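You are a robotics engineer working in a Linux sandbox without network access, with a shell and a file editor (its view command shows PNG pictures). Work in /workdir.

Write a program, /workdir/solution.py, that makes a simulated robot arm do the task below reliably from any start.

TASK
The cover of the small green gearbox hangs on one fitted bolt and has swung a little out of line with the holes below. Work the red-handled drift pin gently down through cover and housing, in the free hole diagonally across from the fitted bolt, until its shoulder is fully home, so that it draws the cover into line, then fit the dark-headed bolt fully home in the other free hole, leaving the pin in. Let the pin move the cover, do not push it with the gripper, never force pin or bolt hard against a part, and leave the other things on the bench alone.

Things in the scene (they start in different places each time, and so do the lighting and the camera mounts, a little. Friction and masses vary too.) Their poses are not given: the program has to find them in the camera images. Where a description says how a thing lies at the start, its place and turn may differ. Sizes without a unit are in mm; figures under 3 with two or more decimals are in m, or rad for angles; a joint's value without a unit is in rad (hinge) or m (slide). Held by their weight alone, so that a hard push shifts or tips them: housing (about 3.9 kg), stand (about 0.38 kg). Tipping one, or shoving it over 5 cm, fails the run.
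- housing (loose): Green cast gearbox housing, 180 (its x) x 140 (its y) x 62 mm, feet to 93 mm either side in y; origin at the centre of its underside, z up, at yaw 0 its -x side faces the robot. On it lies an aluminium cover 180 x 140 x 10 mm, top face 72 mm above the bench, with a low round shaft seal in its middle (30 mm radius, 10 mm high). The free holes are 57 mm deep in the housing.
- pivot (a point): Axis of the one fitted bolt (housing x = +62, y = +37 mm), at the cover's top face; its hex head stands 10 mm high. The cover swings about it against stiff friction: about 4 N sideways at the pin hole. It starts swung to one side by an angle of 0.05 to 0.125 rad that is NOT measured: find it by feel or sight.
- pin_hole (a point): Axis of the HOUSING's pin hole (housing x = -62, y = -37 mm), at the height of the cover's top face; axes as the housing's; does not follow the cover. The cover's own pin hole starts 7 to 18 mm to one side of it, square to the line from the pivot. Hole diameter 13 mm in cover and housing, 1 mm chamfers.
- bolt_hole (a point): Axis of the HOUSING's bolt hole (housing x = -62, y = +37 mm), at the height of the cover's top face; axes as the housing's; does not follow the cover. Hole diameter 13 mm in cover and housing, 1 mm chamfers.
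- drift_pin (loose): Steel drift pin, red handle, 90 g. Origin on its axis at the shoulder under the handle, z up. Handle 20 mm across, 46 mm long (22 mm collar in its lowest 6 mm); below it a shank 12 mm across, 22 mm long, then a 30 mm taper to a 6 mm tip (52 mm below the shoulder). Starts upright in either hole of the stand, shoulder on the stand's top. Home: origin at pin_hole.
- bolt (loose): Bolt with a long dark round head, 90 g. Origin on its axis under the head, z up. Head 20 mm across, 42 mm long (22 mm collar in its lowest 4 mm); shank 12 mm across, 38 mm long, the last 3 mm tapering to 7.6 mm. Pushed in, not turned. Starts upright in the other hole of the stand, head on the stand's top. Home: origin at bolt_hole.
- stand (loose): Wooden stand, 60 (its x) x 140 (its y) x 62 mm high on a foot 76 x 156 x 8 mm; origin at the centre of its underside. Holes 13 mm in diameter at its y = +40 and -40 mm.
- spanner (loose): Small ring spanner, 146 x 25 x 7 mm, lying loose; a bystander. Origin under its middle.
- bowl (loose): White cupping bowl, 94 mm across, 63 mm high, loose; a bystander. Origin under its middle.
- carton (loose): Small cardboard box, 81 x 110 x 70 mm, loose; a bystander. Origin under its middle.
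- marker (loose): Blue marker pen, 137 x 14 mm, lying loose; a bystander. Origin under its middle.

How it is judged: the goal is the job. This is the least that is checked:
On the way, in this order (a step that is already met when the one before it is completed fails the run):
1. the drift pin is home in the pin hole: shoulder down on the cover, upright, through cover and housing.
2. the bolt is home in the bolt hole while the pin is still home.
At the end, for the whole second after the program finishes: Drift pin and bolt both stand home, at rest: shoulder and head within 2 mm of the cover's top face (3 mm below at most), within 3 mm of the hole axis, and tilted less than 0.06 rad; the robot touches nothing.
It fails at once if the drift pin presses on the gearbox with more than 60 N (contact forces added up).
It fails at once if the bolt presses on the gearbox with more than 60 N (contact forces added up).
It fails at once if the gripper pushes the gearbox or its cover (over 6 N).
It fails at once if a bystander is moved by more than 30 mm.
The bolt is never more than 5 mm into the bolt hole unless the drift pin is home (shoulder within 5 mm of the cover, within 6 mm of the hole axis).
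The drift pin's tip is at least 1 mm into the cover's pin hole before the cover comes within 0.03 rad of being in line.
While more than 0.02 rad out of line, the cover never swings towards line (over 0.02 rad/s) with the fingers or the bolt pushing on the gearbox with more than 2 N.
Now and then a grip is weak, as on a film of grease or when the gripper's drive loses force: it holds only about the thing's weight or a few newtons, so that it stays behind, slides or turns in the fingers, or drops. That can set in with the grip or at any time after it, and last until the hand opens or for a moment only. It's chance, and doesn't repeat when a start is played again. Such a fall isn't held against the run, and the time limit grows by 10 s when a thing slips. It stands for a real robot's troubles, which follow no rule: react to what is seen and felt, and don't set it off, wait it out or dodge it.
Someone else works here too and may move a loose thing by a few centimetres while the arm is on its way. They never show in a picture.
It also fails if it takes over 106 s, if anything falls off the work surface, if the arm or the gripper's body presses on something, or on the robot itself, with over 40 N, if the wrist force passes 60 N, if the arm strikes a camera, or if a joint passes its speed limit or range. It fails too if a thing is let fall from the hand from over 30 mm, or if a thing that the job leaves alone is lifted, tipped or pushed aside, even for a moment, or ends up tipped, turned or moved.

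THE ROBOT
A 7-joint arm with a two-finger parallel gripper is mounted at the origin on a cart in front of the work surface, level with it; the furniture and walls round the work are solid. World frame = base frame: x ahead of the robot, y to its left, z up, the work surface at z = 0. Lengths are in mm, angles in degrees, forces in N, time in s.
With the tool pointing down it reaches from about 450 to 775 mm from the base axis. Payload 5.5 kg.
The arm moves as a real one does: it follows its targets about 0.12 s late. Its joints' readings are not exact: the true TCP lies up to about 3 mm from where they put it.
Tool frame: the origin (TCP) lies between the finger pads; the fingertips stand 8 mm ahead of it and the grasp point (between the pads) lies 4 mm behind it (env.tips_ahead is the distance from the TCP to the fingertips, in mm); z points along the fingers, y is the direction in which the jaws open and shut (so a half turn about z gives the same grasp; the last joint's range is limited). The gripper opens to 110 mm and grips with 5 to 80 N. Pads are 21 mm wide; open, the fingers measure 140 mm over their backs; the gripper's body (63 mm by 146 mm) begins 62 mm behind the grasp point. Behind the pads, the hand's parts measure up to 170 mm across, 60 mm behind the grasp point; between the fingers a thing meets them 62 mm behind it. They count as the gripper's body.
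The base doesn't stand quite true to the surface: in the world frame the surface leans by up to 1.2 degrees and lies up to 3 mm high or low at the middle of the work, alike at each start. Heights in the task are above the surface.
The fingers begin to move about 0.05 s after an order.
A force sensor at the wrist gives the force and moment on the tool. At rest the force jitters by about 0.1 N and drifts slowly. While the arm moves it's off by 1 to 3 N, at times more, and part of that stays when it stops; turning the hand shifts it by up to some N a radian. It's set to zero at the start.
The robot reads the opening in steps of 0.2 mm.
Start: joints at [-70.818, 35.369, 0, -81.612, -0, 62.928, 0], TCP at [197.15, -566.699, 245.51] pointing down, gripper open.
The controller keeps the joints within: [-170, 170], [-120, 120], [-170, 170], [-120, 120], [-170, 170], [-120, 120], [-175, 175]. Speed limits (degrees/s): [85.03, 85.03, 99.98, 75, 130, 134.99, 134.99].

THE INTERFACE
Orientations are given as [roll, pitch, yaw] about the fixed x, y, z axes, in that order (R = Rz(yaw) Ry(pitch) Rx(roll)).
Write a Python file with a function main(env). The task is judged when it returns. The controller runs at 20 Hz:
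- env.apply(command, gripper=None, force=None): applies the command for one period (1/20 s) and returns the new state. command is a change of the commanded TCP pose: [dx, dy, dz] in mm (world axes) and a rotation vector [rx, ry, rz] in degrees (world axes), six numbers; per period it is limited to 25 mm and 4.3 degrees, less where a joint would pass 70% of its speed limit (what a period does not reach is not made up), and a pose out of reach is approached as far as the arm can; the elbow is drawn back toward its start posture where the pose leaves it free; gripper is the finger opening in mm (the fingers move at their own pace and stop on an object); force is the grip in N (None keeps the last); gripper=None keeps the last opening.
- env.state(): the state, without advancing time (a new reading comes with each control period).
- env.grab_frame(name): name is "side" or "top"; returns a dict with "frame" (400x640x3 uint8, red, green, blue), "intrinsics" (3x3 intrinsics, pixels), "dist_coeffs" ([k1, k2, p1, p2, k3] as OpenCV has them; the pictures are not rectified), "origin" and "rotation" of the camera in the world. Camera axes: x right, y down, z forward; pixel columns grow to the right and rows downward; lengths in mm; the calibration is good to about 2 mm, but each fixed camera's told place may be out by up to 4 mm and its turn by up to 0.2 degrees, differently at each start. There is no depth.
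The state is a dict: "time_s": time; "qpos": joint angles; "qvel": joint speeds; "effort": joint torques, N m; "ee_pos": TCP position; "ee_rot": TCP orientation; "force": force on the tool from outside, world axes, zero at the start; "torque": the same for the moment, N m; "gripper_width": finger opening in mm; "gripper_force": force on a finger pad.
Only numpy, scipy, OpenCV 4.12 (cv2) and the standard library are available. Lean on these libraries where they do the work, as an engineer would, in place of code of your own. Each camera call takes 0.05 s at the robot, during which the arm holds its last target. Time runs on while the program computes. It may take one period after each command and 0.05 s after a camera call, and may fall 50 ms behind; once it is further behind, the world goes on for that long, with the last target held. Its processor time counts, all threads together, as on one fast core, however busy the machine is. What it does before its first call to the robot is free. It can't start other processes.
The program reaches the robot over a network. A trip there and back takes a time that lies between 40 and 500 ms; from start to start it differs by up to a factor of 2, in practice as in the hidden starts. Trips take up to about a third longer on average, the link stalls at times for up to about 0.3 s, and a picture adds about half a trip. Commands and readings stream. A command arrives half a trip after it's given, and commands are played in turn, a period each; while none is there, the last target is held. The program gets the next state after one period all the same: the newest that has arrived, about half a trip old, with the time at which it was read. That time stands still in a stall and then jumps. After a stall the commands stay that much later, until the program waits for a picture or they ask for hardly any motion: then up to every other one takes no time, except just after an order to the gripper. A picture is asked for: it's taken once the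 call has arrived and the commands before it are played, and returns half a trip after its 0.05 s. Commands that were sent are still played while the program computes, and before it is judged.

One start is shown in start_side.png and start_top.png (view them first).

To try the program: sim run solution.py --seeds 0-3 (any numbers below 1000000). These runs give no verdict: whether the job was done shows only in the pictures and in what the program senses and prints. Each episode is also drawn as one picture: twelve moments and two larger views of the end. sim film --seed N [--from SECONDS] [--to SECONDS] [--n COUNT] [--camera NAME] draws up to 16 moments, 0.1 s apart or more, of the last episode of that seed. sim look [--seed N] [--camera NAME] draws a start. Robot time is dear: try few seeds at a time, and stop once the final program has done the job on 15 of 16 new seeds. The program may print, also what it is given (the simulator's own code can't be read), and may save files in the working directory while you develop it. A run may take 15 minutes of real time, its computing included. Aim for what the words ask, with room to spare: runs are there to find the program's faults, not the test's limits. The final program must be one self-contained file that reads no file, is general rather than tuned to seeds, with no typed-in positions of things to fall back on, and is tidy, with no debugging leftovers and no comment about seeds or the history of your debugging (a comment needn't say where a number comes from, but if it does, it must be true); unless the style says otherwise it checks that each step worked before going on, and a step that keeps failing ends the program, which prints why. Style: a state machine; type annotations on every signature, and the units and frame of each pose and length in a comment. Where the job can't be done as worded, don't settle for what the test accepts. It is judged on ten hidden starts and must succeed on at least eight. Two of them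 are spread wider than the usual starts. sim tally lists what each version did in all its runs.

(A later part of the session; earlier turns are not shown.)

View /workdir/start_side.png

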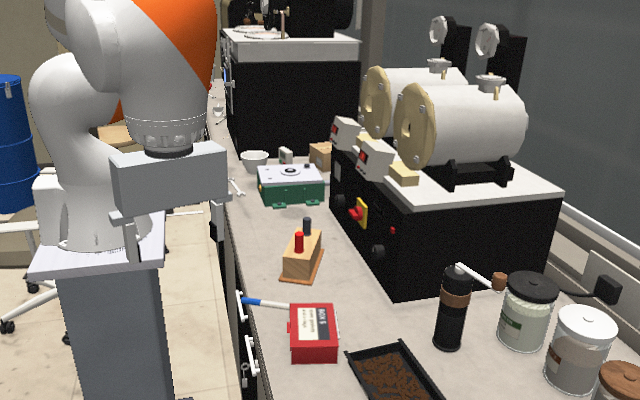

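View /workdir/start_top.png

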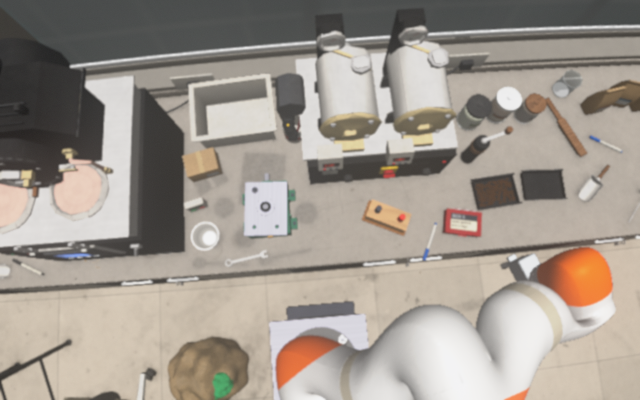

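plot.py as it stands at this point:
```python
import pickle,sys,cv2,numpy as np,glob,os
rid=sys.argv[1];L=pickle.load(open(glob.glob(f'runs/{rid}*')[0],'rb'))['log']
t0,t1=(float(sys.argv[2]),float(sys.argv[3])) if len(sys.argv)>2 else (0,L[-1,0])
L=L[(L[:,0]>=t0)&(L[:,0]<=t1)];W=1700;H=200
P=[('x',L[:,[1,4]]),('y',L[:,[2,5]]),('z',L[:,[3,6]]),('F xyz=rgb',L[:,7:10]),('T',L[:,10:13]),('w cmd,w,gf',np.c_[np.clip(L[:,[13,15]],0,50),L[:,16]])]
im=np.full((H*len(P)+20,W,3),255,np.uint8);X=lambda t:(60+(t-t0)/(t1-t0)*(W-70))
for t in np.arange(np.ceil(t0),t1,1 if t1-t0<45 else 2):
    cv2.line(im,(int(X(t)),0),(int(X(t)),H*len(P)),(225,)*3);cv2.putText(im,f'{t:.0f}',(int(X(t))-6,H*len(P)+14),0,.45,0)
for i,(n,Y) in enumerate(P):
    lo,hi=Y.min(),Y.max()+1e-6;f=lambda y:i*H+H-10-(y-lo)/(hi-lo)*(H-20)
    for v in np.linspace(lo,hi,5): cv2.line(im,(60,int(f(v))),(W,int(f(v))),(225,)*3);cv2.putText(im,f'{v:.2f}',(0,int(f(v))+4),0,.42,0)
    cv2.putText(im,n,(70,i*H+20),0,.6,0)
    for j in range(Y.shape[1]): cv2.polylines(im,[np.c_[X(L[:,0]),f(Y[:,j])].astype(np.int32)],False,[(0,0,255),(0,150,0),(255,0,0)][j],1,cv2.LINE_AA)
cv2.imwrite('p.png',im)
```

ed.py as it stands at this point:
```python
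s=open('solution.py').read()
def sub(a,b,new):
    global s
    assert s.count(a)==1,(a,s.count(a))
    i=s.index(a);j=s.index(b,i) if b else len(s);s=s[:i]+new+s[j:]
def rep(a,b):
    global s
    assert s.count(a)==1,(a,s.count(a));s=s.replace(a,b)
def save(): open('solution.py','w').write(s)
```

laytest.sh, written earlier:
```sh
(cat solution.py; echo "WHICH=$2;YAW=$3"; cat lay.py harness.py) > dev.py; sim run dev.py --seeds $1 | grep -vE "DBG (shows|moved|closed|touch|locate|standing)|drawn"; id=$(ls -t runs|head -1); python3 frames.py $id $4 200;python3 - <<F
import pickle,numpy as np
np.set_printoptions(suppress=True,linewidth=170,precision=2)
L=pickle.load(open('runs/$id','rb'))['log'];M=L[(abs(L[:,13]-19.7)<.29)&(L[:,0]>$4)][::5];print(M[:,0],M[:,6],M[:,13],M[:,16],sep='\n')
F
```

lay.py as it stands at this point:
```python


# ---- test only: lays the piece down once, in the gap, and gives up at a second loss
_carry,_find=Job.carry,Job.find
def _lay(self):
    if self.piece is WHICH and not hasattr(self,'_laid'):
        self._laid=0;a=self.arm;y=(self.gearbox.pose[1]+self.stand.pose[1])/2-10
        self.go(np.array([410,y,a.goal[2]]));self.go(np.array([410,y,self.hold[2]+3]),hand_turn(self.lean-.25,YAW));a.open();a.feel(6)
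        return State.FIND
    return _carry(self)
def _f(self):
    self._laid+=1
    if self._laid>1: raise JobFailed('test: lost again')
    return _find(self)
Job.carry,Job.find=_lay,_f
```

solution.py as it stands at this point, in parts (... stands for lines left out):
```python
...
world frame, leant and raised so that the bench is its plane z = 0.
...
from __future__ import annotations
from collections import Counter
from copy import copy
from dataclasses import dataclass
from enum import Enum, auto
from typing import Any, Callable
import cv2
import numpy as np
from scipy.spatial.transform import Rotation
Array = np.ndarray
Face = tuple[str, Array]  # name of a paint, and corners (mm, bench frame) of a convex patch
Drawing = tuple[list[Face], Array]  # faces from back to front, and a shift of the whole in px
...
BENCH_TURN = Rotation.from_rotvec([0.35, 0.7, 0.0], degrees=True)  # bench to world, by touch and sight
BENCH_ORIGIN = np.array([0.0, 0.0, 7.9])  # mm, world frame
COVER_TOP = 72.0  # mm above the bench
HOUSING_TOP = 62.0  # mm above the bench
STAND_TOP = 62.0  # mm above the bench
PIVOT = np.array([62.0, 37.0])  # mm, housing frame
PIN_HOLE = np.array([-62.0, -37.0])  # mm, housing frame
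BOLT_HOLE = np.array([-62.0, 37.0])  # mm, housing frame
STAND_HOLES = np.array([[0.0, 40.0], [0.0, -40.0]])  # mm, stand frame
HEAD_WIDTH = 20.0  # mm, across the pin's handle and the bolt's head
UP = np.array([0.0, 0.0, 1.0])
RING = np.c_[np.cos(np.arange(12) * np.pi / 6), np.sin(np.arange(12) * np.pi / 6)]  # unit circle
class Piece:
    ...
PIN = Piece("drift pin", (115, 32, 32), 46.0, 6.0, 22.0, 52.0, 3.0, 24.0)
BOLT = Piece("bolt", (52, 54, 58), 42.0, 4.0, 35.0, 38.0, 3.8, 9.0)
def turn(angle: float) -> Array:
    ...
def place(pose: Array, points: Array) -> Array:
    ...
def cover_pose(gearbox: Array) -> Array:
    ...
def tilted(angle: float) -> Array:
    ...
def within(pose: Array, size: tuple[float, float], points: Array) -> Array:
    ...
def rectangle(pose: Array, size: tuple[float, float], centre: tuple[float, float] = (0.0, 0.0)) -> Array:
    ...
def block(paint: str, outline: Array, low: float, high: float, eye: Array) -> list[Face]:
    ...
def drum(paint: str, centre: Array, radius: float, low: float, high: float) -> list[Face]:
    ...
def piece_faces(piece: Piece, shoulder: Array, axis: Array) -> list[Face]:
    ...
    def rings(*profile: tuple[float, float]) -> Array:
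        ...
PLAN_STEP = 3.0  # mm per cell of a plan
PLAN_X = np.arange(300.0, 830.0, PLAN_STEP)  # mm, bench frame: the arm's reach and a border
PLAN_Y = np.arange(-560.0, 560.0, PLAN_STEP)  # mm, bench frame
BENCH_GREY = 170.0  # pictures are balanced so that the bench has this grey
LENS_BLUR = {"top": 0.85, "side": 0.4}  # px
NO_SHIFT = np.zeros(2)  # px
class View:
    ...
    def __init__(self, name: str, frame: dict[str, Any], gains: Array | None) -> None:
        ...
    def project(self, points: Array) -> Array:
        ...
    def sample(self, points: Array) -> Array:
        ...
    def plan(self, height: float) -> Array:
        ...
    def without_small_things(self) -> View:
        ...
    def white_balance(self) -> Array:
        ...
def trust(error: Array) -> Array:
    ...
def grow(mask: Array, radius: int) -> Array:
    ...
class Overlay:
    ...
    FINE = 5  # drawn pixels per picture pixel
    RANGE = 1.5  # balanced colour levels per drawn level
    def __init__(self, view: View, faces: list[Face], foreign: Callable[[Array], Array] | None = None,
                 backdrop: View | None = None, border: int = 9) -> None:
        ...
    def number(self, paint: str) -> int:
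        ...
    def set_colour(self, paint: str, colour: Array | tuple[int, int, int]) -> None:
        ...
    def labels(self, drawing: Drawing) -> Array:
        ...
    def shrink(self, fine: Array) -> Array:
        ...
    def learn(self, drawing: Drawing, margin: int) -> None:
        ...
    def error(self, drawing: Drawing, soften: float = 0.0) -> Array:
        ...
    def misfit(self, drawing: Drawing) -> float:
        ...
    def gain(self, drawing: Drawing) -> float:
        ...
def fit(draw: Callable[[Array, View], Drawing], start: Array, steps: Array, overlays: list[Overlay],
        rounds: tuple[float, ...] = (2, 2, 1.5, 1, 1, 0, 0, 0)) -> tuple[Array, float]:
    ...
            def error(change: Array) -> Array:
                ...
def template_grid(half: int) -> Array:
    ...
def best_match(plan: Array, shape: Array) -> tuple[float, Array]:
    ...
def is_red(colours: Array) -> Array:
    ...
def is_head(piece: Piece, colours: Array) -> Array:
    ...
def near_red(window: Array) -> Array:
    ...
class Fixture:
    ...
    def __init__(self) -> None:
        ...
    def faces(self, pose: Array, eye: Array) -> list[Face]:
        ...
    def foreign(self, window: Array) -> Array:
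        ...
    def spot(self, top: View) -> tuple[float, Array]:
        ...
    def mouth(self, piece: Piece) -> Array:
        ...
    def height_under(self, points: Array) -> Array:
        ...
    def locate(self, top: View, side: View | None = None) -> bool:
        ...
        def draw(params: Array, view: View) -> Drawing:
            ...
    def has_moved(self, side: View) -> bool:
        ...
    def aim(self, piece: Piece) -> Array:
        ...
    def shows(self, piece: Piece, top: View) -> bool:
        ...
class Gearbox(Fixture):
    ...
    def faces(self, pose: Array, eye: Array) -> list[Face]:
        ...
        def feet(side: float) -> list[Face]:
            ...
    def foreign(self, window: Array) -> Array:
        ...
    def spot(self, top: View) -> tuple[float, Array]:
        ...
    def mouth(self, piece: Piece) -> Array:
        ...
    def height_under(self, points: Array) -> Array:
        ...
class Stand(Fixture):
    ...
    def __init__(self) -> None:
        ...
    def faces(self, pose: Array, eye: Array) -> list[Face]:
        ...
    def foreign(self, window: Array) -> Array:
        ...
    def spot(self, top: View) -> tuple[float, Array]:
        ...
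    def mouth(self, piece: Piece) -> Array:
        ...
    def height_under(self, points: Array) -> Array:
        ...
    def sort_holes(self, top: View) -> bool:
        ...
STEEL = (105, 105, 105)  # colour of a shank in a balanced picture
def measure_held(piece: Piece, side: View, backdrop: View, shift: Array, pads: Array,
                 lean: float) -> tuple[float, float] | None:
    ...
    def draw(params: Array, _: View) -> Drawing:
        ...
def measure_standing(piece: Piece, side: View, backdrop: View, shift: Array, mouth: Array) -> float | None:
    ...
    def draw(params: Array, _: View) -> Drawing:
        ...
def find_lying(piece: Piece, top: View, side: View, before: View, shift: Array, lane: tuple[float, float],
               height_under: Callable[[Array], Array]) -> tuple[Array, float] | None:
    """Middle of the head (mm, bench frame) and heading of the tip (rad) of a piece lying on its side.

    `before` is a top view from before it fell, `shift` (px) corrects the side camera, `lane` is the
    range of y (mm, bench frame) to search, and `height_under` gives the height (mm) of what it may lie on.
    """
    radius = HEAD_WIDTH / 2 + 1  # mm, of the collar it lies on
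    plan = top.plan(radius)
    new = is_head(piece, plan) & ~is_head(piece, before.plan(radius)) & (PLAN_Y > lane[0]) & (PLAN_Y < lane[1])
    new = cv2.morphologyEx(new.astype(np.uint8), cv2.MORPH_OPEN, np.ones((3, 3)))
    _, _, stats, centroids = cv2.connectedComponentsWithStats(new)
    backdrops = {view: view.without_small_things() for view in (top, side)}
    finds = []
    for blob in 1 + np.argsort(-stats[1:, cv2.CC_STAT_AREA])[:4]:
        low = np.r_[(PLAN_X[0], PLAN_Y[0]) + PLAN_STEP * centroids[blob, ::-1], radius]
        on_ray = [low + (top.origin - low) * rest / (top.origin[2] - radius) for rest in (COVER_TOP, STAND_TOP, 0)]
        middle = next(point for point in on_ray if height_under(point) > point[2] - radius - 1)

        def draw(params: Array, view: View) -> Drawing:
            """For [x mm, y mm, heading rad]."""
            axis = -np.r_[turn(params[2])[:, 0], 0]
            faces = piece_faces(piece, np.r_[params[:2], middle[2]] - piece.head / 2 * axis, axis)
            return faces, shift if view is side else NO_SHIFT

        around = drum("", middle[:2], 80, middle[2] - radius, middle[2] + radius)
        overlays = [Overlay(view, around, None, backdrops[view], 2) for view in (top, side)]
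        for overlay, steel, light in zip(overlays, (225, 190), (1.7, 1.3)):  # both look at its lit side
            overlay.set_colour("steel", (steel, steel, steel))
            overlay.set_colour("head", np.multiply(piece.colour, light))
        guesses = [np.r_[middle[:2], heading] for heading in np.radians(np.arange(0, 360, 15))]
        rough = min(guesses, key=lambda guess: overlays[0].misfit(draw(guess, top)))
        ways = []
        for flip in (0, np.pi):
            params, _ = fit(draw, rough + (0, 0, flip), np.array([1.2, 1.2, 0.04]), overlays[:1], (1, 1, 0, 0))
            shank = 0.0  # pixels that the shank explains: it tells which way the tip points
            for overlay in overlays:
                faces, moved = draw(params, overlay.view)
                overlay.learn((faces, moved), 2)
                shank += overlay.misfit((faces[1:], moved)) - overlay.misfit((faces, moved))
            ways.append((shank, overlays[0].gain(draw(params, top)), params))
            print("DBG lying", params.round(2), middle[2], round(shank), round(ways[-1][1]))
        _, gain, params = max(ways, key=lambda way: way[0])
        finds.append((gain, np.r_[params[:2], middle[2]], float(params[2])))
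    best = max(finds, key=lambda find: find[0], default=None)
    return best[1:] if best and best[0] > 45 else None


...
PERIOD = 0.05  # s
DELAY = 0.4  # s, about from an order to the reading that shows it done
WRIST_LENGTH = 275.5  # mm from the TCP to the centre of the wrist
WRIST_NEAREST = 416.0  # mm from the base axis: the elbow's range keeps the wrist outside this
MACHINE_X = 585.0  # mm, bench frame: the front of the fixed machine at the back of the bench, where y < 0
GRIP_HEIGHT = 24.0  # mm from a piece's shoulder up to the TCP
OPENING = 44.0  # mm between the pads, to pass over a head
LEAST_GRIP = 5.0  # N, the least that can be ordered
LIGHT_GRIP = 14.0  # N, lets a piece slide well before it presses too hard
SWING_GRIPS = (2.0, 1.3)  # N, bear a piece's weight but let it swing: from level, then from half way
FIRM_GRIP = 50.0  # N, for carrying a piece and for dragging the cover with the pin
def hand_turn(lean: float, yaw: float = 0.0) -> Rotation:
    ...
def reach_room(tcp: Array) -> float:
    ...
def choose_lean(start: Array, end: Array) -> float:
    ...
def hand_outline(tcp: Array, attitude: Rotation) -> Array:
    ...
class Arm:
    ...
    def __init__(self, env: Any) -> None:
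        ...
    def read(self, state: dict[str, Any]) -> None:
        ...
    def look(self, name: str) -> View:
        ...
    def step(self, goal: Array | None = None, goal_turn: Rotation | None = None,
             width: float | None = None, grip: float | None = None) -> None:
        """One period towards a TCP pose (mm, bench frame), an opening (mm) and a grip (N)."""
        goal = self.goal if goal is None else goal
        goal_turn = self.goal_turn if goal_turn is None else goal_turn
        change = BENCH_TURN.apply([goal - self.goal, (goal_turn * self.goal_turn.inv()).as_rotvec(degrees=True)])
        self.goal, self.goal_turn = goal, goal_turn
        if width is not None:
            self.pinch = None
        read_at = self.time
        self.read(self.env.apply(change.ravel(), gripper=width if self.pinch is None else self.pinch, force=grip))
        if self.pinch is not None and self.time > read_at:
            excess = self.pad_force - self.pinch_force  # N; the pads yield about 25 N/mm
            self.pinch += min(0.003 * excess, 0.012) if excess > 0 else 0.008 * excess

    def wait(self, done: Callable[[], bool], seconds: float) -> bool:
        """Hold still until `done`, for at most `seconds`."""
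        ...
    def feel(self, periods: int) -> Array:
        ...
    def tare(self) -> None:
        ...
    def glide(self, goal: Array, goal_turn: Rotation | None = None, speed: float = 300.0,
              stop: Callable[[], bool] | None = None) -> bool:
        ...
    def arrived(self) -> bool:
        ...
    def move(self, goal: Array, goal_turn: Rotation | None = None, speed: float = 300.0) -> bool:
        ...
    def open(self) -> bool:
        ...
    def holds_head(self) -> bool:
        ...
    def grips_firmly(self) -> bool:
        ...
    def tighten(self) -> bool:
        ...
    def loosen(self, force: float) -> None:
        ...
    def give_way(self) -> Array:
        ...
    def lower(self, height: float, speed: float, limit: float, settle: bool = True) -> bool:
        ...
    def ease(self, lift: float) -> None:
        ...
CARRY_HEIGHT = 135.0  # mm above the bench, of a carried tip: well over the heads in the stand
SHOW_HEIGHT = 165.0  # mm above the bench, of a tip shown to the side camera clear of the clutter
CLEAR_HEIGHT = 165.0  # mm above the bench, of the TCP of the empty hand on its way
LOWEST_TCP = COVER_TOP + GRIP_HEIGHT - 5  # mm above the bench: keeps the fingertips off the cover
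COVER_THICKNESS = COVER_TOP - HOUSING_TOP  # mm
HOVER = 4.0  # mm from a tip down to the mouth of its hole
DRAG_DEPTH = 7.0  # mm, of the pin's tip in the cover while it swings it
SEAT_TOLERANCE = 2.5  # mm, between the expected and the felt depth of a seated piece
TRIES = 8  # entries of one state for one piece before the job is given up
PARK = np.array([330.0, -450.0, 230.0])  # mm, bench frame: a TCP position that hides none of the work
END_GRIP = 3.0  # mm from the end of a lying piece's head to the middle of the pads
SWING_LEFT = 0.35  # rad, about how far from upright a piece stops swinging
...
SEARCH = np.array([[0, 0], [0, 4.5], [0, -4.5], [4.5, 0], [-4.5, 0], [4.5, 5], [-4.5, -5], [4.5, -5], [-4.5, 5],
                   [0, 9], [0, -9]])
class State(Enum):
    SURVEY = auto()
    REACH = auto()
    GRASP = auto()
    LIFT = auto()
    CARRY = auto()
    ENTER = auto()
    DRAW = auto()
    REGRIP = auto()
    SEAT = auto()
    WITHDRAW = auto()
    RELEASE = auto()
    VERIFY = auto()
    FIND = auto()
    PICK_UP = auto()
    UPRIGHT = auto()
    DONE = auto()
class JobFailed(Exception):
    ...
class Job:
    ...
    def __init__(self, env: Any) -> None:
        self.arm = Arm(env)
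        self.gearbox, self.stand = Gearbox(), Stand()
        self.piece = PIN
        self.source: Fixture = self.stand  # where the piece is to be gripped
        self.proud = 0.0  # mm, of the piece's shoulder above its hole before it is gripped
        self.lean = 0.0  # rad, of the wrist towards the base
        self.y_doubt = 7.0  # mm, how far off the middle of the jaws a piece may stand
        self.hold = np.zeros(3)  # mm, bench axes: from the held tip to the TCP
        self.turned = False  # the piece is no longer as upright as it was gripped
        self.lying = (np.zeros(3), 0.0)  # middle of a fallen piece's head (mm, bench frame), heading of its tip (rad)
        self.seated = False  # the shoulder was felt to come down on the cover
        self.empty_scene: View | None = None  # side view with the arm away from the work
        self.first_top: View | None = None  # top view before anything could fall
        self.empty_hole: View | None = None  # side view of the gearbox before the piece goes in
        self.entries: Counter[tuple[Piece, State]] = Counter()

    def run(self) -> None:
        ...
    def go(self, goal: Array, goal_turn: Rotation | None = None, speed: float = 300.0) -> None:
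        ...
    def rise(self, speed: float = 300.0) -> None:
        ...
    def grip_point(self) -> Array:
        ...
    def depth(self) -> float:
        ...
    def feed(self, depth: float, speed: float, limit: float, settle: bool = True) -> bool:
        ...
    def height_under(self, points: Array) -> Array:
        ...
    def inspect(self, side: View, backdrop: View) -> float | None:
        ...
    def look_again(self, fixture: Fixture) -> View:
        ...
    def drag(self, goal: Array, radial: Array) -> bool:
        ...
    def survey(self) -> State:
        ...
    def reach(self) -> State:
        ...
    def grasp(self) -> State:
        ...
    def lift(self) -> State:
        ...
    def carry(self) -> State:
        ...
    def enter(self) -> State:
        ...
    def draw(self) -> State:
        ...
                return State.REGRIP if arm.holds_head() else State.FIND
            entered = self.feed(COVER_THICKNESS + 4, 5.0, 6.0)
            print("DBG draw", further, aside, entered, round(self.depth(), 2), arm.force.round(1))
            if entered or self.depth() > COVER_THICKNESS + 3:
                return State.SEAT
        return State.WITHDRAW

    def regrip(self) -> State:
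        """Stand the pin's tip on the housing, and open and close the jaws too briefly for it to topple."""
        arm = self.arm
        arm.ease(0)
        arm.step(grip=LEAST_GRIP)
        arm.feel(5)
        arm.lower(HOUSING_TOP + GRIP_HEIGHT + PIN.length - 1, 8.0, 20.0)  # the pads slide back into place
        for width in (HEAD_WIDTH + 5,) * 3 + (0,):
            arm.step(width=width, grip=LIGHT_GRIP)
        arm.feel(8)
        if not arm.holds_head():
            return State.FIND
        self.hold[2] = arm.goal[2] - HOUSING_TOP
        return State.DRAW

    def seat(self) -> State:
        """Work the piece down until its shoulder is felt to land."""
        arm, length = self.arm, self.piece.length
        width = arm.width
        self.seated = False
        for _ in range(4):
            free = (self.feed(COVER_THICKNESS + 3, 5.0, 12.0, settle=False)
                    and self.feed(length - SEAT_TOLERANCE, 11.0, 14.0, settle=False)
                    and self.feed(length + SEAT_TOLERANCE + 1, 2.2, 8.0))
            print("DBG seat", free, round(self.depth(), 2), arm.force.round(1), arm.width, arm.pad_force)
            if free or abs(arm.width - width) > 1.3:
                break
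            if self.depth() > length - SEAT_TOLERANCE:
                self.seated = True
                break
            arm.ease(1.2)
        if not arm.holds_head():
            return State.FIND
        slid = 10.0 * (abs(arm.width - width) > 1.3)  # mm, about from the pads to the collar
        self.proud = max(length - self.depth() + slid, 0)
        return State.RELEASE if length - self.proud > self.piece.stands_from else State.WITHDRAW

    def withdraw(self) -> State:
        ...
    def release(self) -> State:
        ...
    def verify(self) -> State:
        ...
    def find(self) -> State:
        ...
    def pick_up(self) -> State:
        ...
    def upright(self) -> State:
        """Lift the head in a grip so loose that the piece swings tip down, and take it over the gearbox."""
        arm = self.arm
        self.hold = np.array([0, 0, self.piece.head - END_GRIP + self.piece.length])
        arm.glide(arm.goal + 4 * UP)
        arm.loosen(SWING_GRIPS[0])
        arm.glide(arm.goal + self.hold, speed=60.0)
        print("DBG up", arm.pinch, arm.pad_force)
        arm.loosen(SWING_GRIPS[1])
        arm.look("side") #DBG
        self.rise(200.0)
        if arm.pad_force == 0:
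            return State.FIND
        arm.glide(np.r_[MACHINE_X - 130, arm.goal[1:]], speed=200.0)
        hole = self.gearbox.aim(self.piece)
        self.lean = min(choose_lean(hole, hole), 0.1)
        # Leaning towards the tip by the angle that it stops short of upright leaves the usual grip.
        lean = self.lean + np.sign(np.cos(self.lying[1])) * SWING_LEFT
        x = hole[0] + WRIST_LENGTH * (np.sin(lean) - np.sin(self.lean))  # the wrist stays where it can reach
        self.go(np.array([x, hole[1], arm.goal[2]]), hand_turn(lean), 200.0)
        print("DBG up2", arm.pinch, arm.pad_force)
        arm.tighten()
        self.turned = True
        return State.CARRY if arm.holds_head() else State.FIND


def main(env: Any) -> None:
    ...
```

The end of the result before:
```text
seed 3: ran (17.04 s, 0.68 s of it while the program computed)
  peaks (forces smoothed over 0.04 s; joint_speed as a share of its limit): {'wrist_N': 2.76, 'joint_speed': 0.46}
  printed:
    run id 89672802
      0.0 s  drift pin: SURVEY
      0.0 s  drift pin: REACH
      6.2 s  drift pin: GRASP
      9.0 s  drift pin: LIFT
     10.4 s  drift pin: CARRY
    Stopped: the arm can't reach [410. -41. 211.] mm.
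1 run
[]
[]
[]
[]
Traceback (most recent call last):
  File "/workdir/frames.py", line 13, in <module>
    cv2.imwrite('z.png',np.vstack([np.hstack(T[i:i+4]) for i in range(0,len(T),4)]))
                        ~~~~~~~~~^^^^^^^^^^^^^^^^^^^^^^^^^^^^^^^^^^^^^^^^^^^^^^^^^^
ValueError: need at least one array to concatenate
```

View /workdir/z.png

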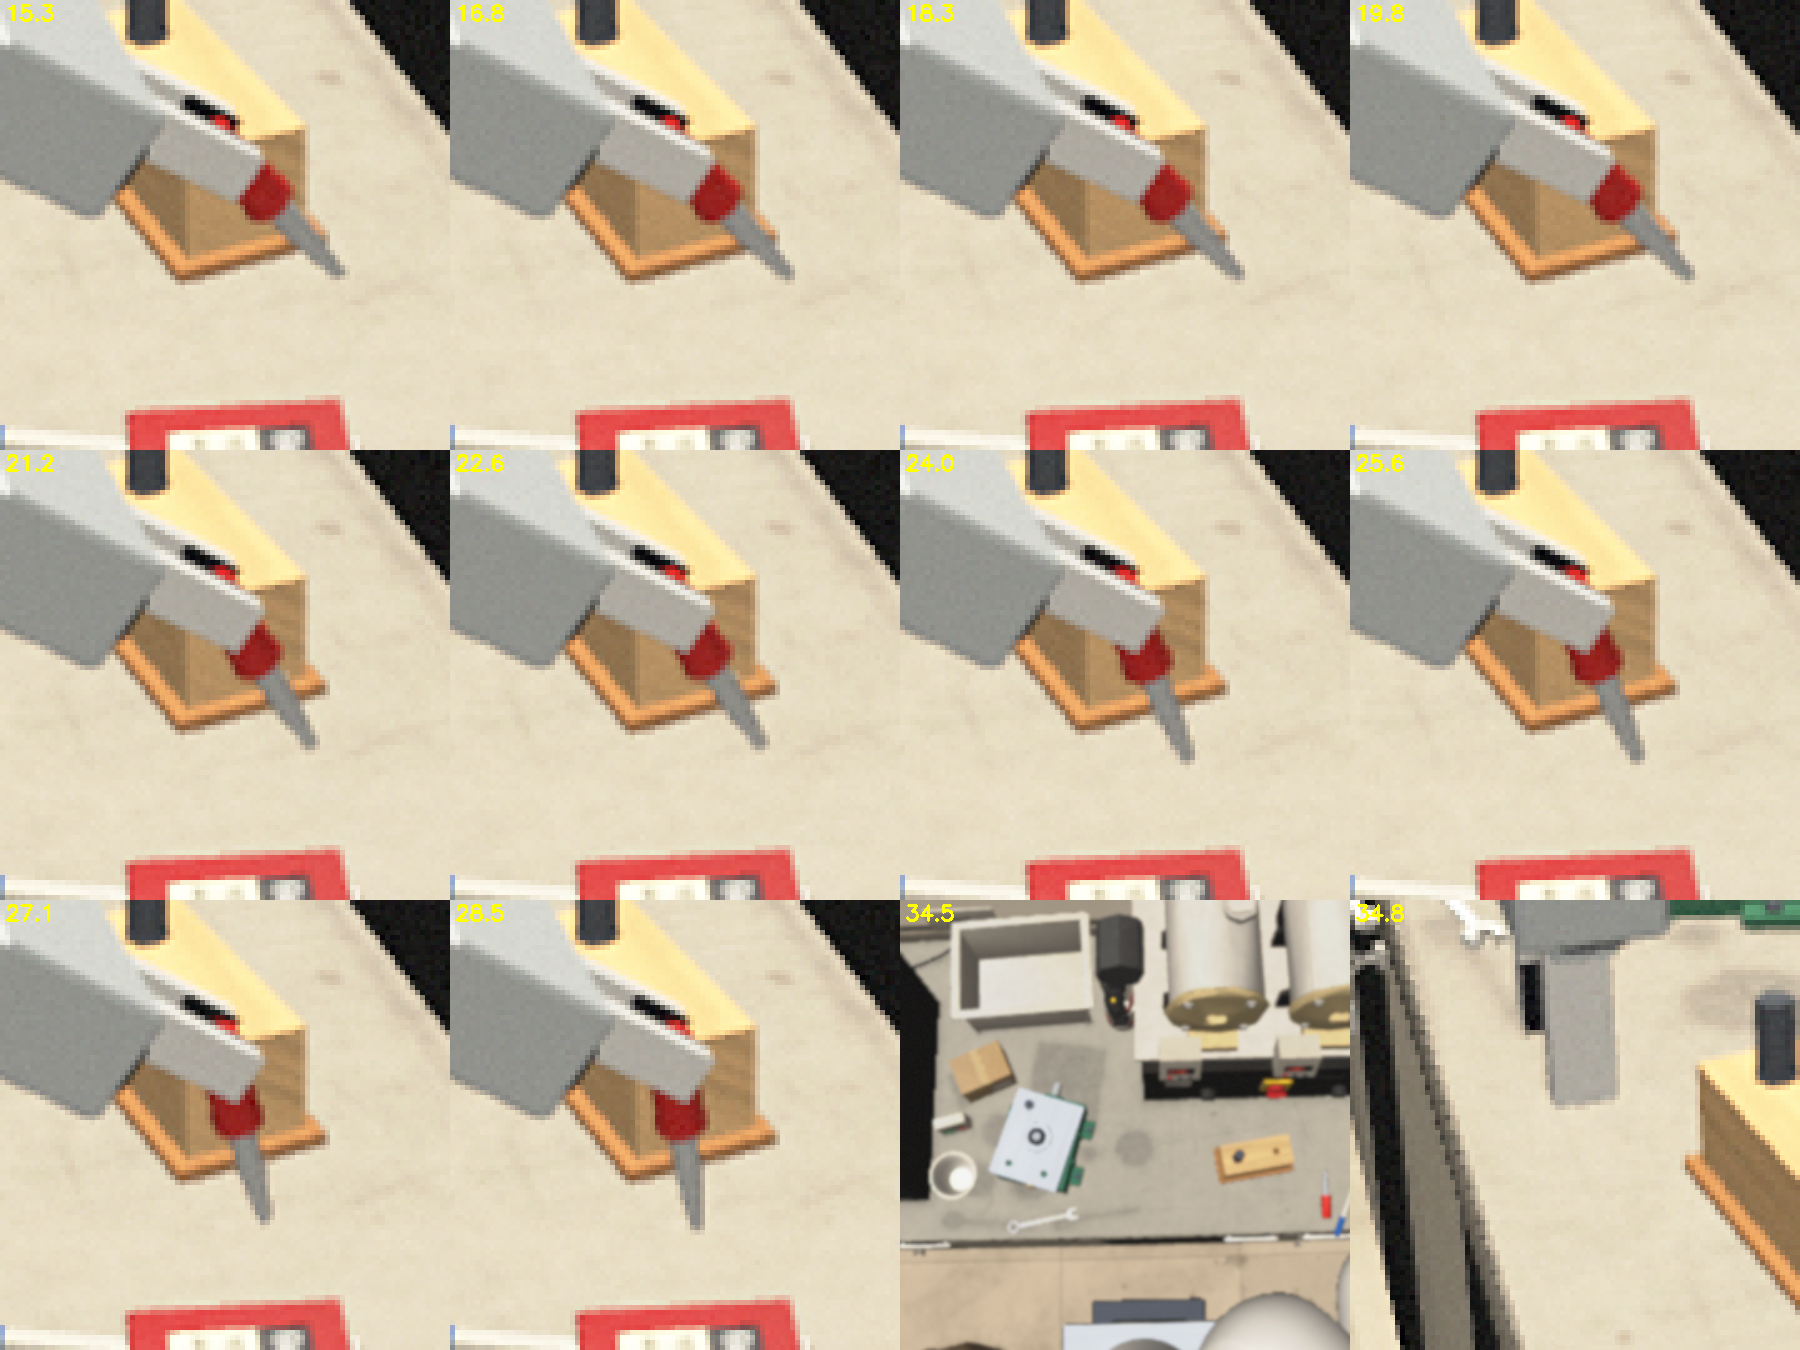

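```bash
cd /workdir; sed -i 's/self.go(np.array(\[410,y,a.goal\[2\]\]));/a.glide(np.array([410,y,a.goal[2]]),hand_turn(self.lean-.25,YAW));/' lay.py; bash laytest.sh 3 PIN .5 15
```

```text
seed 3: ran (46.44 s, 1.35 s of it while the program computed)
  peaks (forces smoothed over 0.04 s; joint_speed as a share of its limit): {'wrist_N': 12.03, 'joint_speed': 0.43}; upsets: ['housing was moved 25 mm at 12.2 s']
  printed:
    run id 64041127
      0.0 s  drift pin: SURVEY
      0.0 s  drift pin: REACH
      6.2 s  drift pin: GRASP
      8.9 s  drift pin: LIFT
     10.4 s  drift pin: CARRY
     13.3 s  drift pin: FIND
    DBG lying [466.2  -19.87   3.49] 11.0 7 63
    DBG lying [465.99 -19.87   6.64] 11.0 6 58
     16.2 s  drift pin: PICK_UP
    DBG pick [485.8 -11.2  10.5] 0.35153041890471926 0 2.5
     23.8 s  drift pin: UPRIGHT
    DBG up 19.685373334615964 2.002765437355265
    DBG up2 19.717850315074156 1.3037149106094148
     33.0 s  drift pin: CARRY
    DBG held [-18.    -0.07] [-18.129  -0.08 ] gain 76
             it has turned in the fingers
     34.8 s  drift pin: CARRY
    DBG held [-18.   0.] [-18.743  -0.011] gain 70
             it has turned in the fingers
    DBG hold [ 0.  0. 95.] 49.99991971242707
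     36.8 s  drift pin: ENTER
    DBG held [-18.   0.] [-16.345  -0.004] gain 65
    DBG enter [0. 0.] True 6.34 [-0.1  0.2  0. ]
     39.9 s  drift pin: DRAW
     39.9 s  drift pin: REGRIP
     45.0 s  drift pin: FIND
    Stopped: test: lost again.
1 run
[23.97 24.23 24.46 24.73 24.95 25.22 25.47 25.73 25.98 26.23 26.46 26.73 26.98 27.23 27.48 27.73 27.98 28.21 28.48 28.73 28.97 29.45 29.68 29.96 30.2  30.46 30.71 30.95
 31.21 31.46 31.71 31.95 32.22 32.46 32.7 ]
[ 12.45  16.2   16.37  16.38  16.38  16.38  16.38  16.37  16.47  19.63  26.89  39.    52.73  67.44  81.83  94.62 104.53 110.04 111.35 111.36 111.36 111.36 113.83 142.68
 185.91 223.77 231.8  232.21 232.31 232.59 233.01 233.47 233.93 234.22 234.31]
[19.55 19.55 19.59 19.62 19.65 19.66 19.67 19.67 19.68 19.68 19.68 19.68 19.69 19.69 19.69 19.69 19.69 19.69 19.7  19.71 19.71 19.71 19.72 19.72 19.72 19.72 19.72 19.72
 19.72 19.72 19.72 19.72 19.72 19.72 19.72]
[49.94  5.25  4.53  3.66  3.14  2.72  2.47  2.3   2.2   2.14  2.11  2.09  2.11  2.11  2.01  1.94  1.98  2.01  1.91  1.71  1.58  1.41  1.39  1.36  1.34  1.33  1.32  1.31
  1.31  1.3   1.3   1.27  1.29  1.31  1.3 ]
```

```bash
cd /workdir; python3 plot.py 64041127 38 46; sim film --seed 3 --from 39.5 --to 45.2 --n 4 --camera side
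```

View /workdir/p.png

```text
picture: /workdir/pics/part_1_3.png
```

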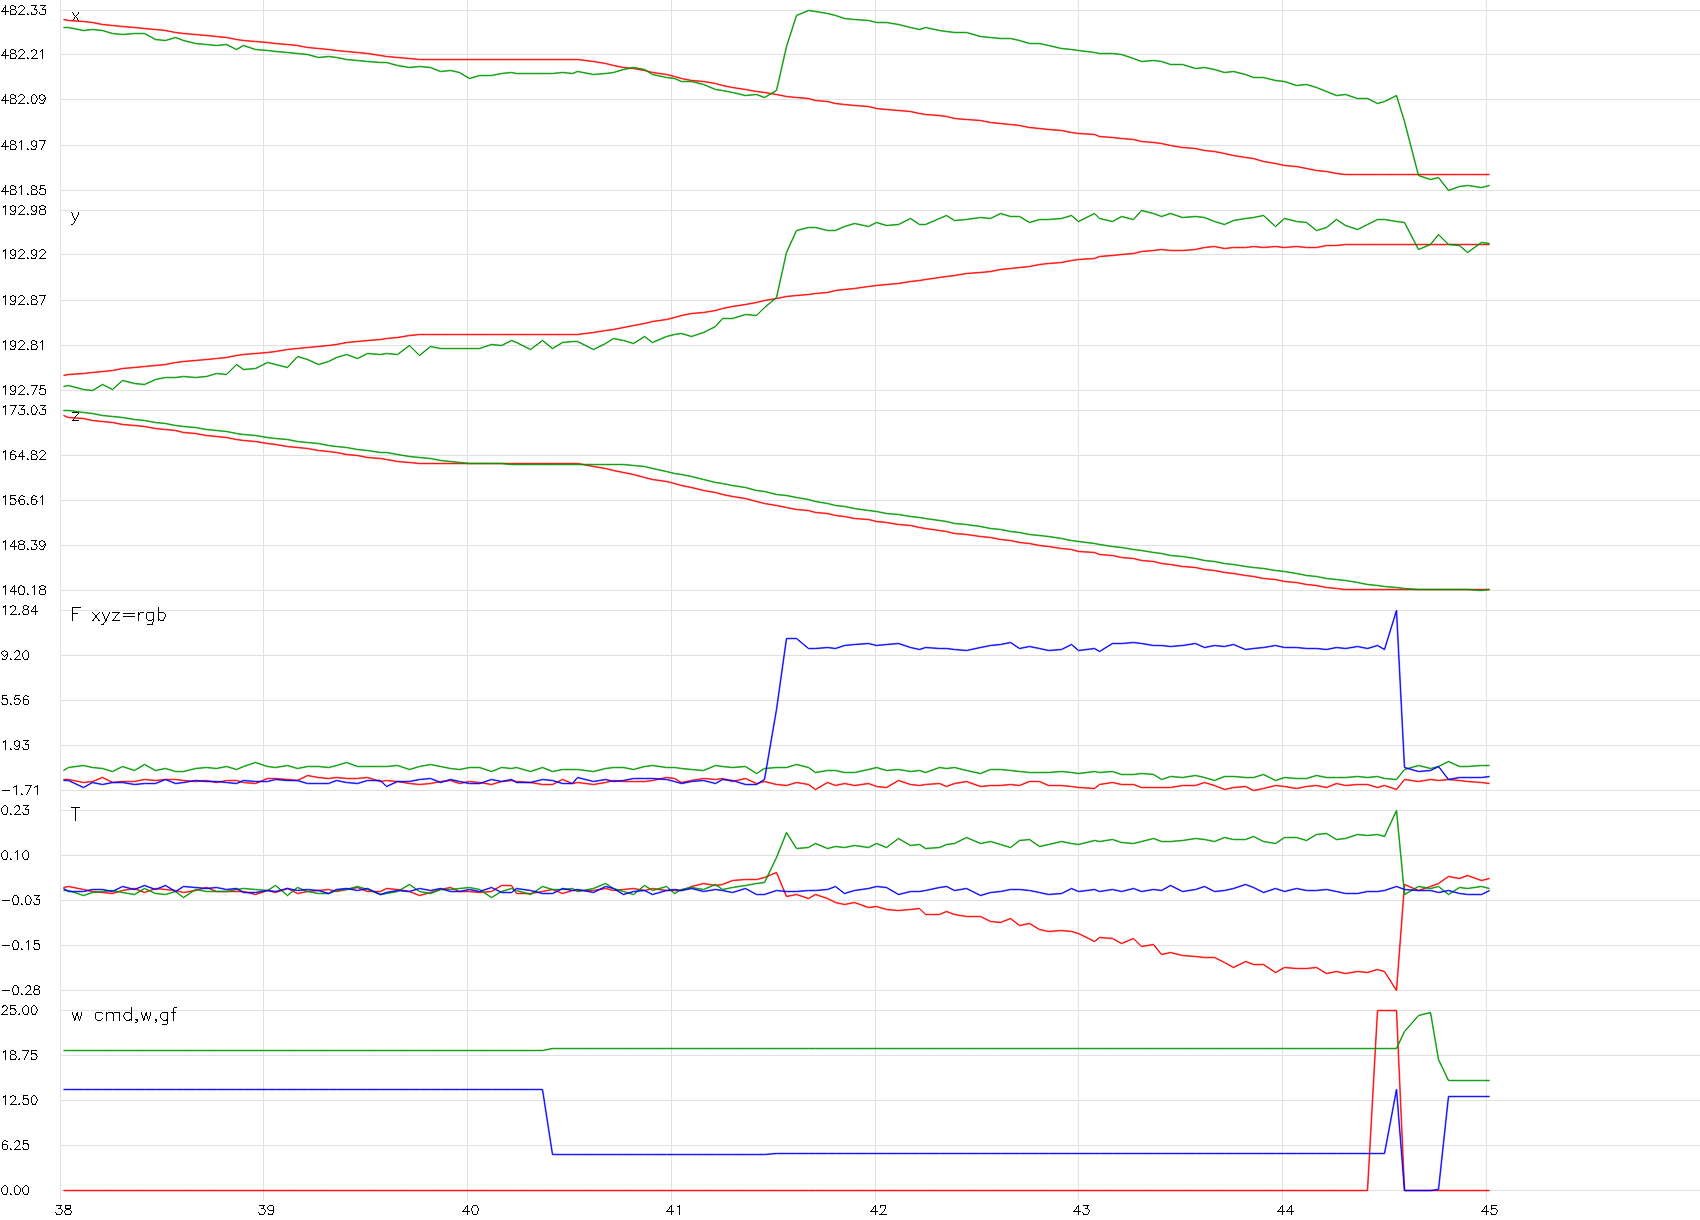

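```bash
cd /workdir; python3 - <<'E'
from ed import *
sub("    def regrip(","    def seat(",'''    def regrip(self) -> State:
        """Stand the pin's tip on the housing and renew the grip there."""
        arm = self.arm
        arm.step(grip=LEAST_GRIP)
        arm.ease(0)
        arm.lower(HOUSING_TOP + GRIP_HEIGHT + PIN.length - 1, 10.0, 20.0)  # the pads slide back into place
        arm.feel(3)
        arm.ease(0.4)
        if not arm.tighten():
            for width in (HEAD_WIDTH + 4,) * 3 + (0,):  # too brief for the pin to topple
                arm.step(width=width, grip=LIGHT_GRIP)
            arm.feel(10)
        if not arm.holds_head():
            return State.FIND
        self.hold[2] = arm.goal[2] - HOUSING_TOP
        return State.DRAW

''')
save()
E
bash laytest.sh 3 PIN .5 15 | head -60;  bash laytest.sh 12 BOLT -1.2 36 | sed -n '1,3p;18,80p'
```

```text
seed 3: ran (33.68 s, 0.98 s of it while the program computed)
  peaks (forces smoothed over 0.04 s; joint_speed as a share of its limit): {'wrist_N': 6.14, 'joint_speed': 0.43}; upsets: ['housing was moved 25 mm at 12.3 s']
  printed:
    run id 01085341
      0.0 s  drift pin: SURVEY
      0.0 s  drift pin: REACH
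      6.2 s  drift pin: GRASP
      9.0 s  drift pin: LIFT
     10.4 s  drift pin: CARRY
     13.4 s  drift pin: FIND
    DBG lying [466.86 -20.97   3.5 ] 11.0 7 63
    DBG lying [466.25 -21.13   6.64] 11.0 7 58
     16.3 s  drift pin: PICK_UP
    DBG pick [486.5 -12.5  10.5] 0.3567708728455088 0 2.5
     25.2 s  drift pin: UPRIGHT
    DBG up 19.63813921645746 0.0
     32.3 s  drift pin: FIND
    Stopped: test: lost again.
1 run
[25.38 25.62 25.88 26.12 26.38 26.62 26.87 27.12 27.37 27.62 27.85 28.12 28.38 28.6  28.88 29.12 29.37 29.62 29.88 30.12 30.35 30.62 30.88 31.36 31.61 31.86 32.11]
[ 12.48  16.15  16.36  16.35  16.36  16.36  16.37  16.36  16.36  16.37  16.36  16.36  16.36  16.36  16.38  18.58  25.31  36.47  49.84  64.46  77.6   92.24 103.14 111.32
 115.24 144.11 188.94]
[19.55 19.55 19.61 19.65 19.69 19.72 19.74 19.76 19.77 19.78 19.79 19.8  19.81 19.81 19.82 19.82 19.82 19.82 19.83 19.83 19.82 19.79 19.72 19.64 19.59 19.53 19.48]
[50.    6.45  5.41  4.69  4.07  3.64  3.3   3.05  2.84  2.68  2.57  2.45  2.37  2.32  2.25  2.2   2.16  2.12  2.07  1.99  1.64  0.56  0.    0.    0.    0.    0.  ]
seed 12: ran (92.67 s, 1.57 s of it while the program computed)
  peaks (forces smoothed over 0.04 s; joint_speed as a share of its limit): {'wrist_N': 30.05, 'joint_speed': 0.7}
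  printed:
     21.1 s  drift pin: SEAT
    DBG seat False 50.95 [-1.4  0.1 16.1] 19.602 13.999316284898669
     25.7 s  drift pin: RELEASE
    DBG seated at [ -0.03   1.5  -50.58] [ 0.4  0.4 -1. ] [420.  73.  72.] [ 510. -232.   62.]
     27.5 s  drift pin: VERIFY
     27.5 s  bolt: REACH
     33.2 s  bolt: GRASP
             the grip is weak
     36.3 s  bolt: GRASP
     38.3 s  bolt: LIFT
     39.6 s  bolt: CARRY
     43.3 s  bolt: FIND
    DBG lying [ 452.54 -137.41    3.1 ] 11.0 11 70
    DBG lying [ 451.78 -137.33    6.25] 11.0 -5 64
     49.6 s  bolt: PICK_UP
    DBG pick [ 469.4 -141.    10.5] -0.03778867120504259 0 2.5
     56.8 s  bolt: UPRIGHT
    DBG up 19.69642815279561 2.012710590788629
    DBG up2 19.71904586712807 1.3081398146459833
     65.9 s  bolt: CARRY
    DBG held [-12.     0.14] [-13.143   0.111] gain 48
             it has turned in the fingers
     68.2 s  bolt: CARRY
    DBG held [-12.   0.] [-12.193   0.009] gain 45
             it has turned in the fingers
    DBG hold [ 0.  0. 77.] 50.00001753534889
     70.3 s  bolt: ENTER
    DBG held [-12.     0.14] [-11.295   0.145] gain 29
             it has slid in the fingers
    DBG enter [0. 0.] True 6.39 [-0.6  0.6  0.4]
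     74.1 s  bolt: SEAT
    DBG seat False 33.45 [ 2.  -1.1 23.3] 19.36 14.003959823949117
    DBG seat False 34.4 [ 3.  -1.4 20.3] 19.36 14.004320609383285
    DBG seat False 34.59 [ 2.9 -1.4 23.6] 19.36 14.007508093491197
    DBG seat False 34.52 [ 2.7 -0.4 20.4] 19.36 14.000273931305856
     81.7 s  bolt: RELEASE
    DBG seated at [  5.17  -0.03 -32.8 ] [ 0.7  1.  -0.1] [435. 146.  72.] [ 507. -311.   62.]
     83.4 s  bolt: VERIFY
     83.4 s  bolt: REACH
     86.6 s  bolt: GRASP
     88.8 s  bolt: SEAT
    DBG seat False 37.65 [-2.2 -0.4 13. ] 19.602 14.004395782831125
     89.2 s  bolt: RELEASE
    DBG seated at [ -0.3   -0.07 -37.29] [-0.1  0.1 -1.2] [435. 146.  72.] [ 507. -311.   62.]
     91.0 s  bolt: VERIFY
    Done: the pin and the bolt are home.
1 run
[37.38 57.1  57.43 57.68 57.93 58.19 58.42 58.67 58.93 59.19 59.43 59.68 59.89 60.17 60.41 60.68 60.92 61.19 61.81 62.07 62.28 62.53 62.82 63.07 63.31 63.57 63.81 64.07
 64.32 64.57 64.78 65.06 65.32 65.55]
[ 85.78  12.46  15.76  15.78  15.79  15.78  15.79  15.78  17.04  24.07  35.05  49.    61.24  76.64  86.43  92.31  92.77  92.77  92.78 103.83 133.75 177.74 210.79 213.33
 213.47 213.64 213.96 214.4  214.9  215.39 215.8  216.24 216.52 216.61]
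[19.5  19.55 19.57 19.62 19.66 19.69 19.69 19.69 19.69 19.69 19.69 19.69 19.7  19.7  19.7  19.71 19.72 19.72 19.72 19.72 19.72 19.72 19.72 19.72 19.72 19.72 19.72 19.72
 19.72 19.72 19.72 19.72 19.72 19.72]
[ 0.   49.97  5.38  5.2   3.73  2.77  2.25  2.04  1.98  1.99  2.05  2.09  2.06  2.03  2.01  2.    1.83  1.55  1.27  1.28  1.3   1.31  1.31  1.31  1.3   1.3   1.3   1.3
  1.3   1.3   1.28  1.28  1.29  1.31]
```

```bash
cd /workdir; python3 - <<'E'
from ed import *
sub("            excess = self.pad_force","\n    def wait(",'''            excess = self.pad_force - self.pinch_force  # N; the pads yield about 25 N/mm
            self.pinch += min(0.003 * excess, 0.012)
            if excess < -0.08 * self.pinch_force:  # a turning head can settle deeper between the pads
                self.pinch = min(self.pinch, HEAD_WIDTH - 0.28)
''')
rep("arm.glide(arm.goal + self.hold, speed=60.0)","arm.glide(arm.goal + self.hold, speed=45.0)")
rep("key=lambda way: way[0])","key=lambda way: way[0] + way[1])")
rep('''        self.seated = False
        for _ in range(4):''','''        self.seated = False
        stopped_at = 0.0  # mm of depth
        for _ in range(4):''')
rep('''                break
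            arm.ease(1.2)''','''                break
            if stopped_at > self.piece.stands_from and self.depth() < stopped_at + 1.5:
                break
            stopped_at = self.depth()
            arm.ease(1.2)''')
save()
E
bash laytest.sh 3 PIN .5 15 | cut -c1-200;  bash laytest.sh 15 PIN -.6 15 | cut -c1-200
```

```text
seed 3: ran (83.32 s, 1.57 s of it while the program computed)
  peaks (forces smoothed over 0.04 s; joint_speed as a share of its limit): {'wrist_N': 17.54, 'joint_speed': 0.51}; upsets: ['housing was moved 25 mm at 12.3 s']
  printed:
    run id 12830018
      0.0 s  drift pin: SURVEY
      0.0 s  drift pin: REACH
      6.2 s  drift pin: GRASP
      9.0 s  drift pin: LIFT
     10.4 s  drift pin: CARRY
     13.4 s  drift pin: FIND
    DBG lying [466.14 -20.89   3.49] 11.0 7 64
    DBG lying [465.78 -21.03   6.63] 11.0 8 59
     16.3 s  drift pin: PICK_UP
    DBG pick [485.8 -12.4  10.5] 0.34362084183094144 0 2.5
     23.7 s  drift pin: UPRIGHT
    DBG up 19.688629273399243 1.82625821151305
    DBG up2 19.717954404615007 1.2881320432643406
     34.8 s  drift pin: CARRY
    DBG held [-18.    -0.07] [-19.236  -0.104] gain 71
             it has turned in the fingers
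     36.7 s  drift pin: CARRY
    DBG held [-18.   0.] [-17.87    0.015] gain 70
             it has turned in the fingers
    DBG hold [ 0.  0. 95.] 49.99985525209922
     38.8 s  drift pin: ENTER
    DBG held [-18.   0.] [-16.207  -0.016] gain 65
    DBG enter [0. 0.] True 6.3 [ 0.1 -0.1 -0.1]
     41.8 s  drift pin: DRAW
     41.8 s  drift pin: REGRIP
     46.0 s  drift pin: DRAW
    DBG drag [  8.1 -13.8   0. ] [-1.3  3.6  0.3] 50.0391211733222
    DBG draw 0 0 True 13.34 [-0.8  2.   0.5]
     50.2 s  drift pin: SEAT
    DBG seat False 51.16 [ 0.7 -1.  10.9] 19.602 14.001830122433603
     54.7 s  drift pin: RELEASE
    DBG seated at [  1.52   2.28 -50.78] [ 1.5 -0.  -1. ] [486. 178.  72.] [ 509. -219.   62.]
     56.4 s  drift pin: VERIFY
     56.4 s  bolt: REACH
     62.0 s  bolt: GRASP
     64.0 s  bolt: LIFT
     65.2 s  bolt: CARRY
    DBG held [0. 0.] [-2.41  -0.022] gain 30
    DBG hold [-1.2  0.  62. ] 49.9996408979963
     69.6 s  bolt: ENTER
    DBG held [-30.    -0.14] [-35.895  -0.113] gain 30
             it has slid in the fingers
    DBG enter [0. 0.] True 31.86 [-0.  -0.1 -1. ]
     69.6 s  bolt: SEAT
    DBG seat True 41.05 [-0.4  1.  -0.4] 19.602 14.00132806313195
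     73.3 s  bolt: RELEASE
    DBG seated at [ -0.21   0.47 -41.2 ] [-0.3  0.5 -0.9] [483. 252.  72.] [ 498. -298.   62.]
     74.9 s  bolt: VERIFY
     74.9 s  bolt: REACH
     77.8 s  bolt: GRASP
     79.7 s  bolt: SEAT
    DBG seat False 37.97 [-2.9 -0.3 13.7] 19.602 14.010316081421479
     80.1 s  bolt: RELEASE
    DBG seated at [ -0.22   0.11 -37.63] [ 0.5  1.2 -1.1] [483. 252.  72.] [ 498. -298.   62.]
     81.7 s  bolt: VERIFY
    Done: the pin and the bolt are home.
1 run
[23.93 24.19 24.43 24.68 24.94 25.18 25.44 25.69 25.94 26.19 26.44 26.69 26.94 27.19 27.43 27.69 27.94 28.18 28.43 28.69 28.94 29.19 29.44 29.68 29.95 30.19 30.43 30.69
 30.89 31.43 31.68 31.93 32.19 32.41 32.67 32.92 33.18 33.42 33.68 33.93 34.18 34.41 63.38]
[ 12.45  16.19  16.37  16.37  16.37  16.37  16.37  16.37  16.37  16.37  16.37  16.37  16.38  16.55  18.84  24.15  31.61  40.44  50.4   62.09  73.15  83.76  93.35 101.18
 107.41 110.66 111.34 111.35 111.35 111.35 119.08 152.22 199.12 226.52 231.92 232.24 232.37 232.66 233.13 233.61 234.01 234.25  85.99]
[19.55 19.55 19.6  19.65 19.68 19.7  19.72 19.74 19.75 19.76 19.76 19.77 19.77 19.78 19.78 19.78 19.78 19.78 19.72 19.72 19.72 19.71 19.7  19.7  19.69 19.69 19.7  19.71
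 19.71 19.71 19.71 19.72 19.72 19.72 19.72 19.72 19.72 19.72 19.72 19.72 19.72 19.72 19.5 ]
[49.94  5.97  5.22  4.47  3.76  3.38  3.07  2.84  2.67  2.54  2.43  2.35  2.28  2.23  2.16  2.09  2.    1.86  1.62  2.11  1.53  1.44  1.54  1.68  1.79  1.86  1.83  1.66
  1.56  1.45  1.41  1.38  1.35  1.34  1.32  1.32  1.31  1.31  1.28  1.27  1.28  1.29  0.  ]
seed 15: ran (84.88 s, 1.48 s of it while the program computed)
  peaks (forces smoothed over 0.04 s; joint_speed as a share of its limit): {'wrist_N': 21.83, 'joint_speed': 0.59}
  printed:
    run id 86127955
      0.0 s  drift pin: SURVEY
      0.0 s  drift pin: REACH
      6.4 s  drift pin: GRASP
      9.6 s  drift pin: LIFT
     10.9 s  drift pin: CARRY
     14.5 s  drift pin: FIND
    DBG lying [468.35 -98.99   2.93] 11.0 18 79
    DBG lying [468.07 -98.95   6.08] 11.0 0 61
     17.2 s  drift pin: PICK_UP
    DBG pick [ 488.3 -106.7   10.5] -0.21534522872649653 0 2.5
     26.4 s  drift pin: UPRIGHT
    DBG up 19.641388235940973 1.9828621690976433
    DBG up2 19.67366888274155 1.2779561984643806
     37.3 s  drift pin: CARRY
    DBG held [-18.    -0.07] [-17.589  -0.077] gain 76
             it has turned in the fingers
    DBG hold [ 0.  0. 95.] 49.99997296321453
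     41.3 s  drift pin: ENTER
    DBG held [-18.   0.] [-18.097   0.021] gain 71
    DBG enter [0. 0.] True 6.37 [-0.1  0.3 -0. ]
     44.5 s  drift pin: DRAW
     44.5 s  drift pin: REGRIP
     48.8 s  drift pin: DRAW
    DBG drag [  2.4 -10.4   0. ] [ 0.1  4.2 -0.2] 50.05528952926397
    DBG draw 0 0 True 13.47 [0.2 2.6 0.9]
     52.5 s  drift pin: SEAT
    DBG seat False 51.24 [-0.1 -0.3 10.6] 19.602 14.00018010288477
     57.7 s  drift pin: RELEASE
    DBG seated at [  3.24   2.01 -50.88] [ 1.2 -0.  -0.2] [480. 124.  72.] [ 466. -334.   62.]
     59.6 s  drift pin: VERIFY
     59.6 s  bolt: REACH
     65.0 s  bolt: GRASP
     67.2 s  bolt: LIFT
     68.4 s  bolt: CARRY
    DBG held [0. 0.] [-1.537 -0.02 ] gain 38
    DBG hold [-1.  0. 62.] 49.9995534916834
     72.6 s  bolt: ENTER
    DBG held [0. 0.] [0.796 0.007] gain 15
    DBG enter [0. 0.] True 6.35 [-0.   0.8  0.1]
     76.2 s  bolt: SEAT
    DBG seat False 38.16 [-2.1 -0.6 12.6] 19.602 14.000040205428377
     81.3 s  bolt: RELEASE
    DBG seated at [ -0.36   0.01 -37.82] [-0.   0.6 -0.1] [501. 195.  72.] [ 495. -259.   62.]
     83.1 s  bolt: VERIFY
    Done: the pin and the bolt are home.
1 run
[26.63 26.88 27.12 27.38 27.62 27.88 28.12 28.33 28.59 28.88 29.07 29.38 29.63 29.86 30.09 30.35 30.62 30.88 31.12 31.38 31.62 31.88 32.12 32.38 33.05 33.3  33.55 33.77
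 34.02 34.26 34.55 34.8  35.06 35.31 35.52 35.79 36.06 36.2  36.5  36.78]
[ 11.78  13.98  15.74  15.76  15.76  15.77  15.77  15.77  15.77  16.62  19.33  26.53  35.09  43.85  53.76  65.19  76.87  87.78  96.47 103.69 108.58 110.64 110.74 110.75
 110.75 112.55 138.65 177.64 217.87 230.82 231.54 231.64 231.75 232.01 232.35 232.83 233.31 233.53 233.87 233.96]
[19.55 19.55 19.56 19.58 19.6  19.62 19.62 19.63 19.63 19.63 19.63 19.64 19.64 19.64 19.64 19.64 19.64 19.64 19.64 19.64 19.64 19.65 19.66 19.67 19.67 19.67 19.67 19.67
 19.67 19.67 19.67 19.67 19.67 19.67 19.67 19.67 19.67 19.67 19.67 19.67]
[50.   13.98  3.59  3.5   3.05  2.65  2.4   2.27  2.15  2.07  2.05  2.03  2.04  2.05  2.09  2.13  2.11  2.01  1.99  1.98  1.99  1.99  1.81  1.62  1.35  1.33  1.32  1.31
  1.31  1.31  1.3   1.3   1.3   1.3   1.3   1.28  1.28  1.28  1.28  1.28]
```

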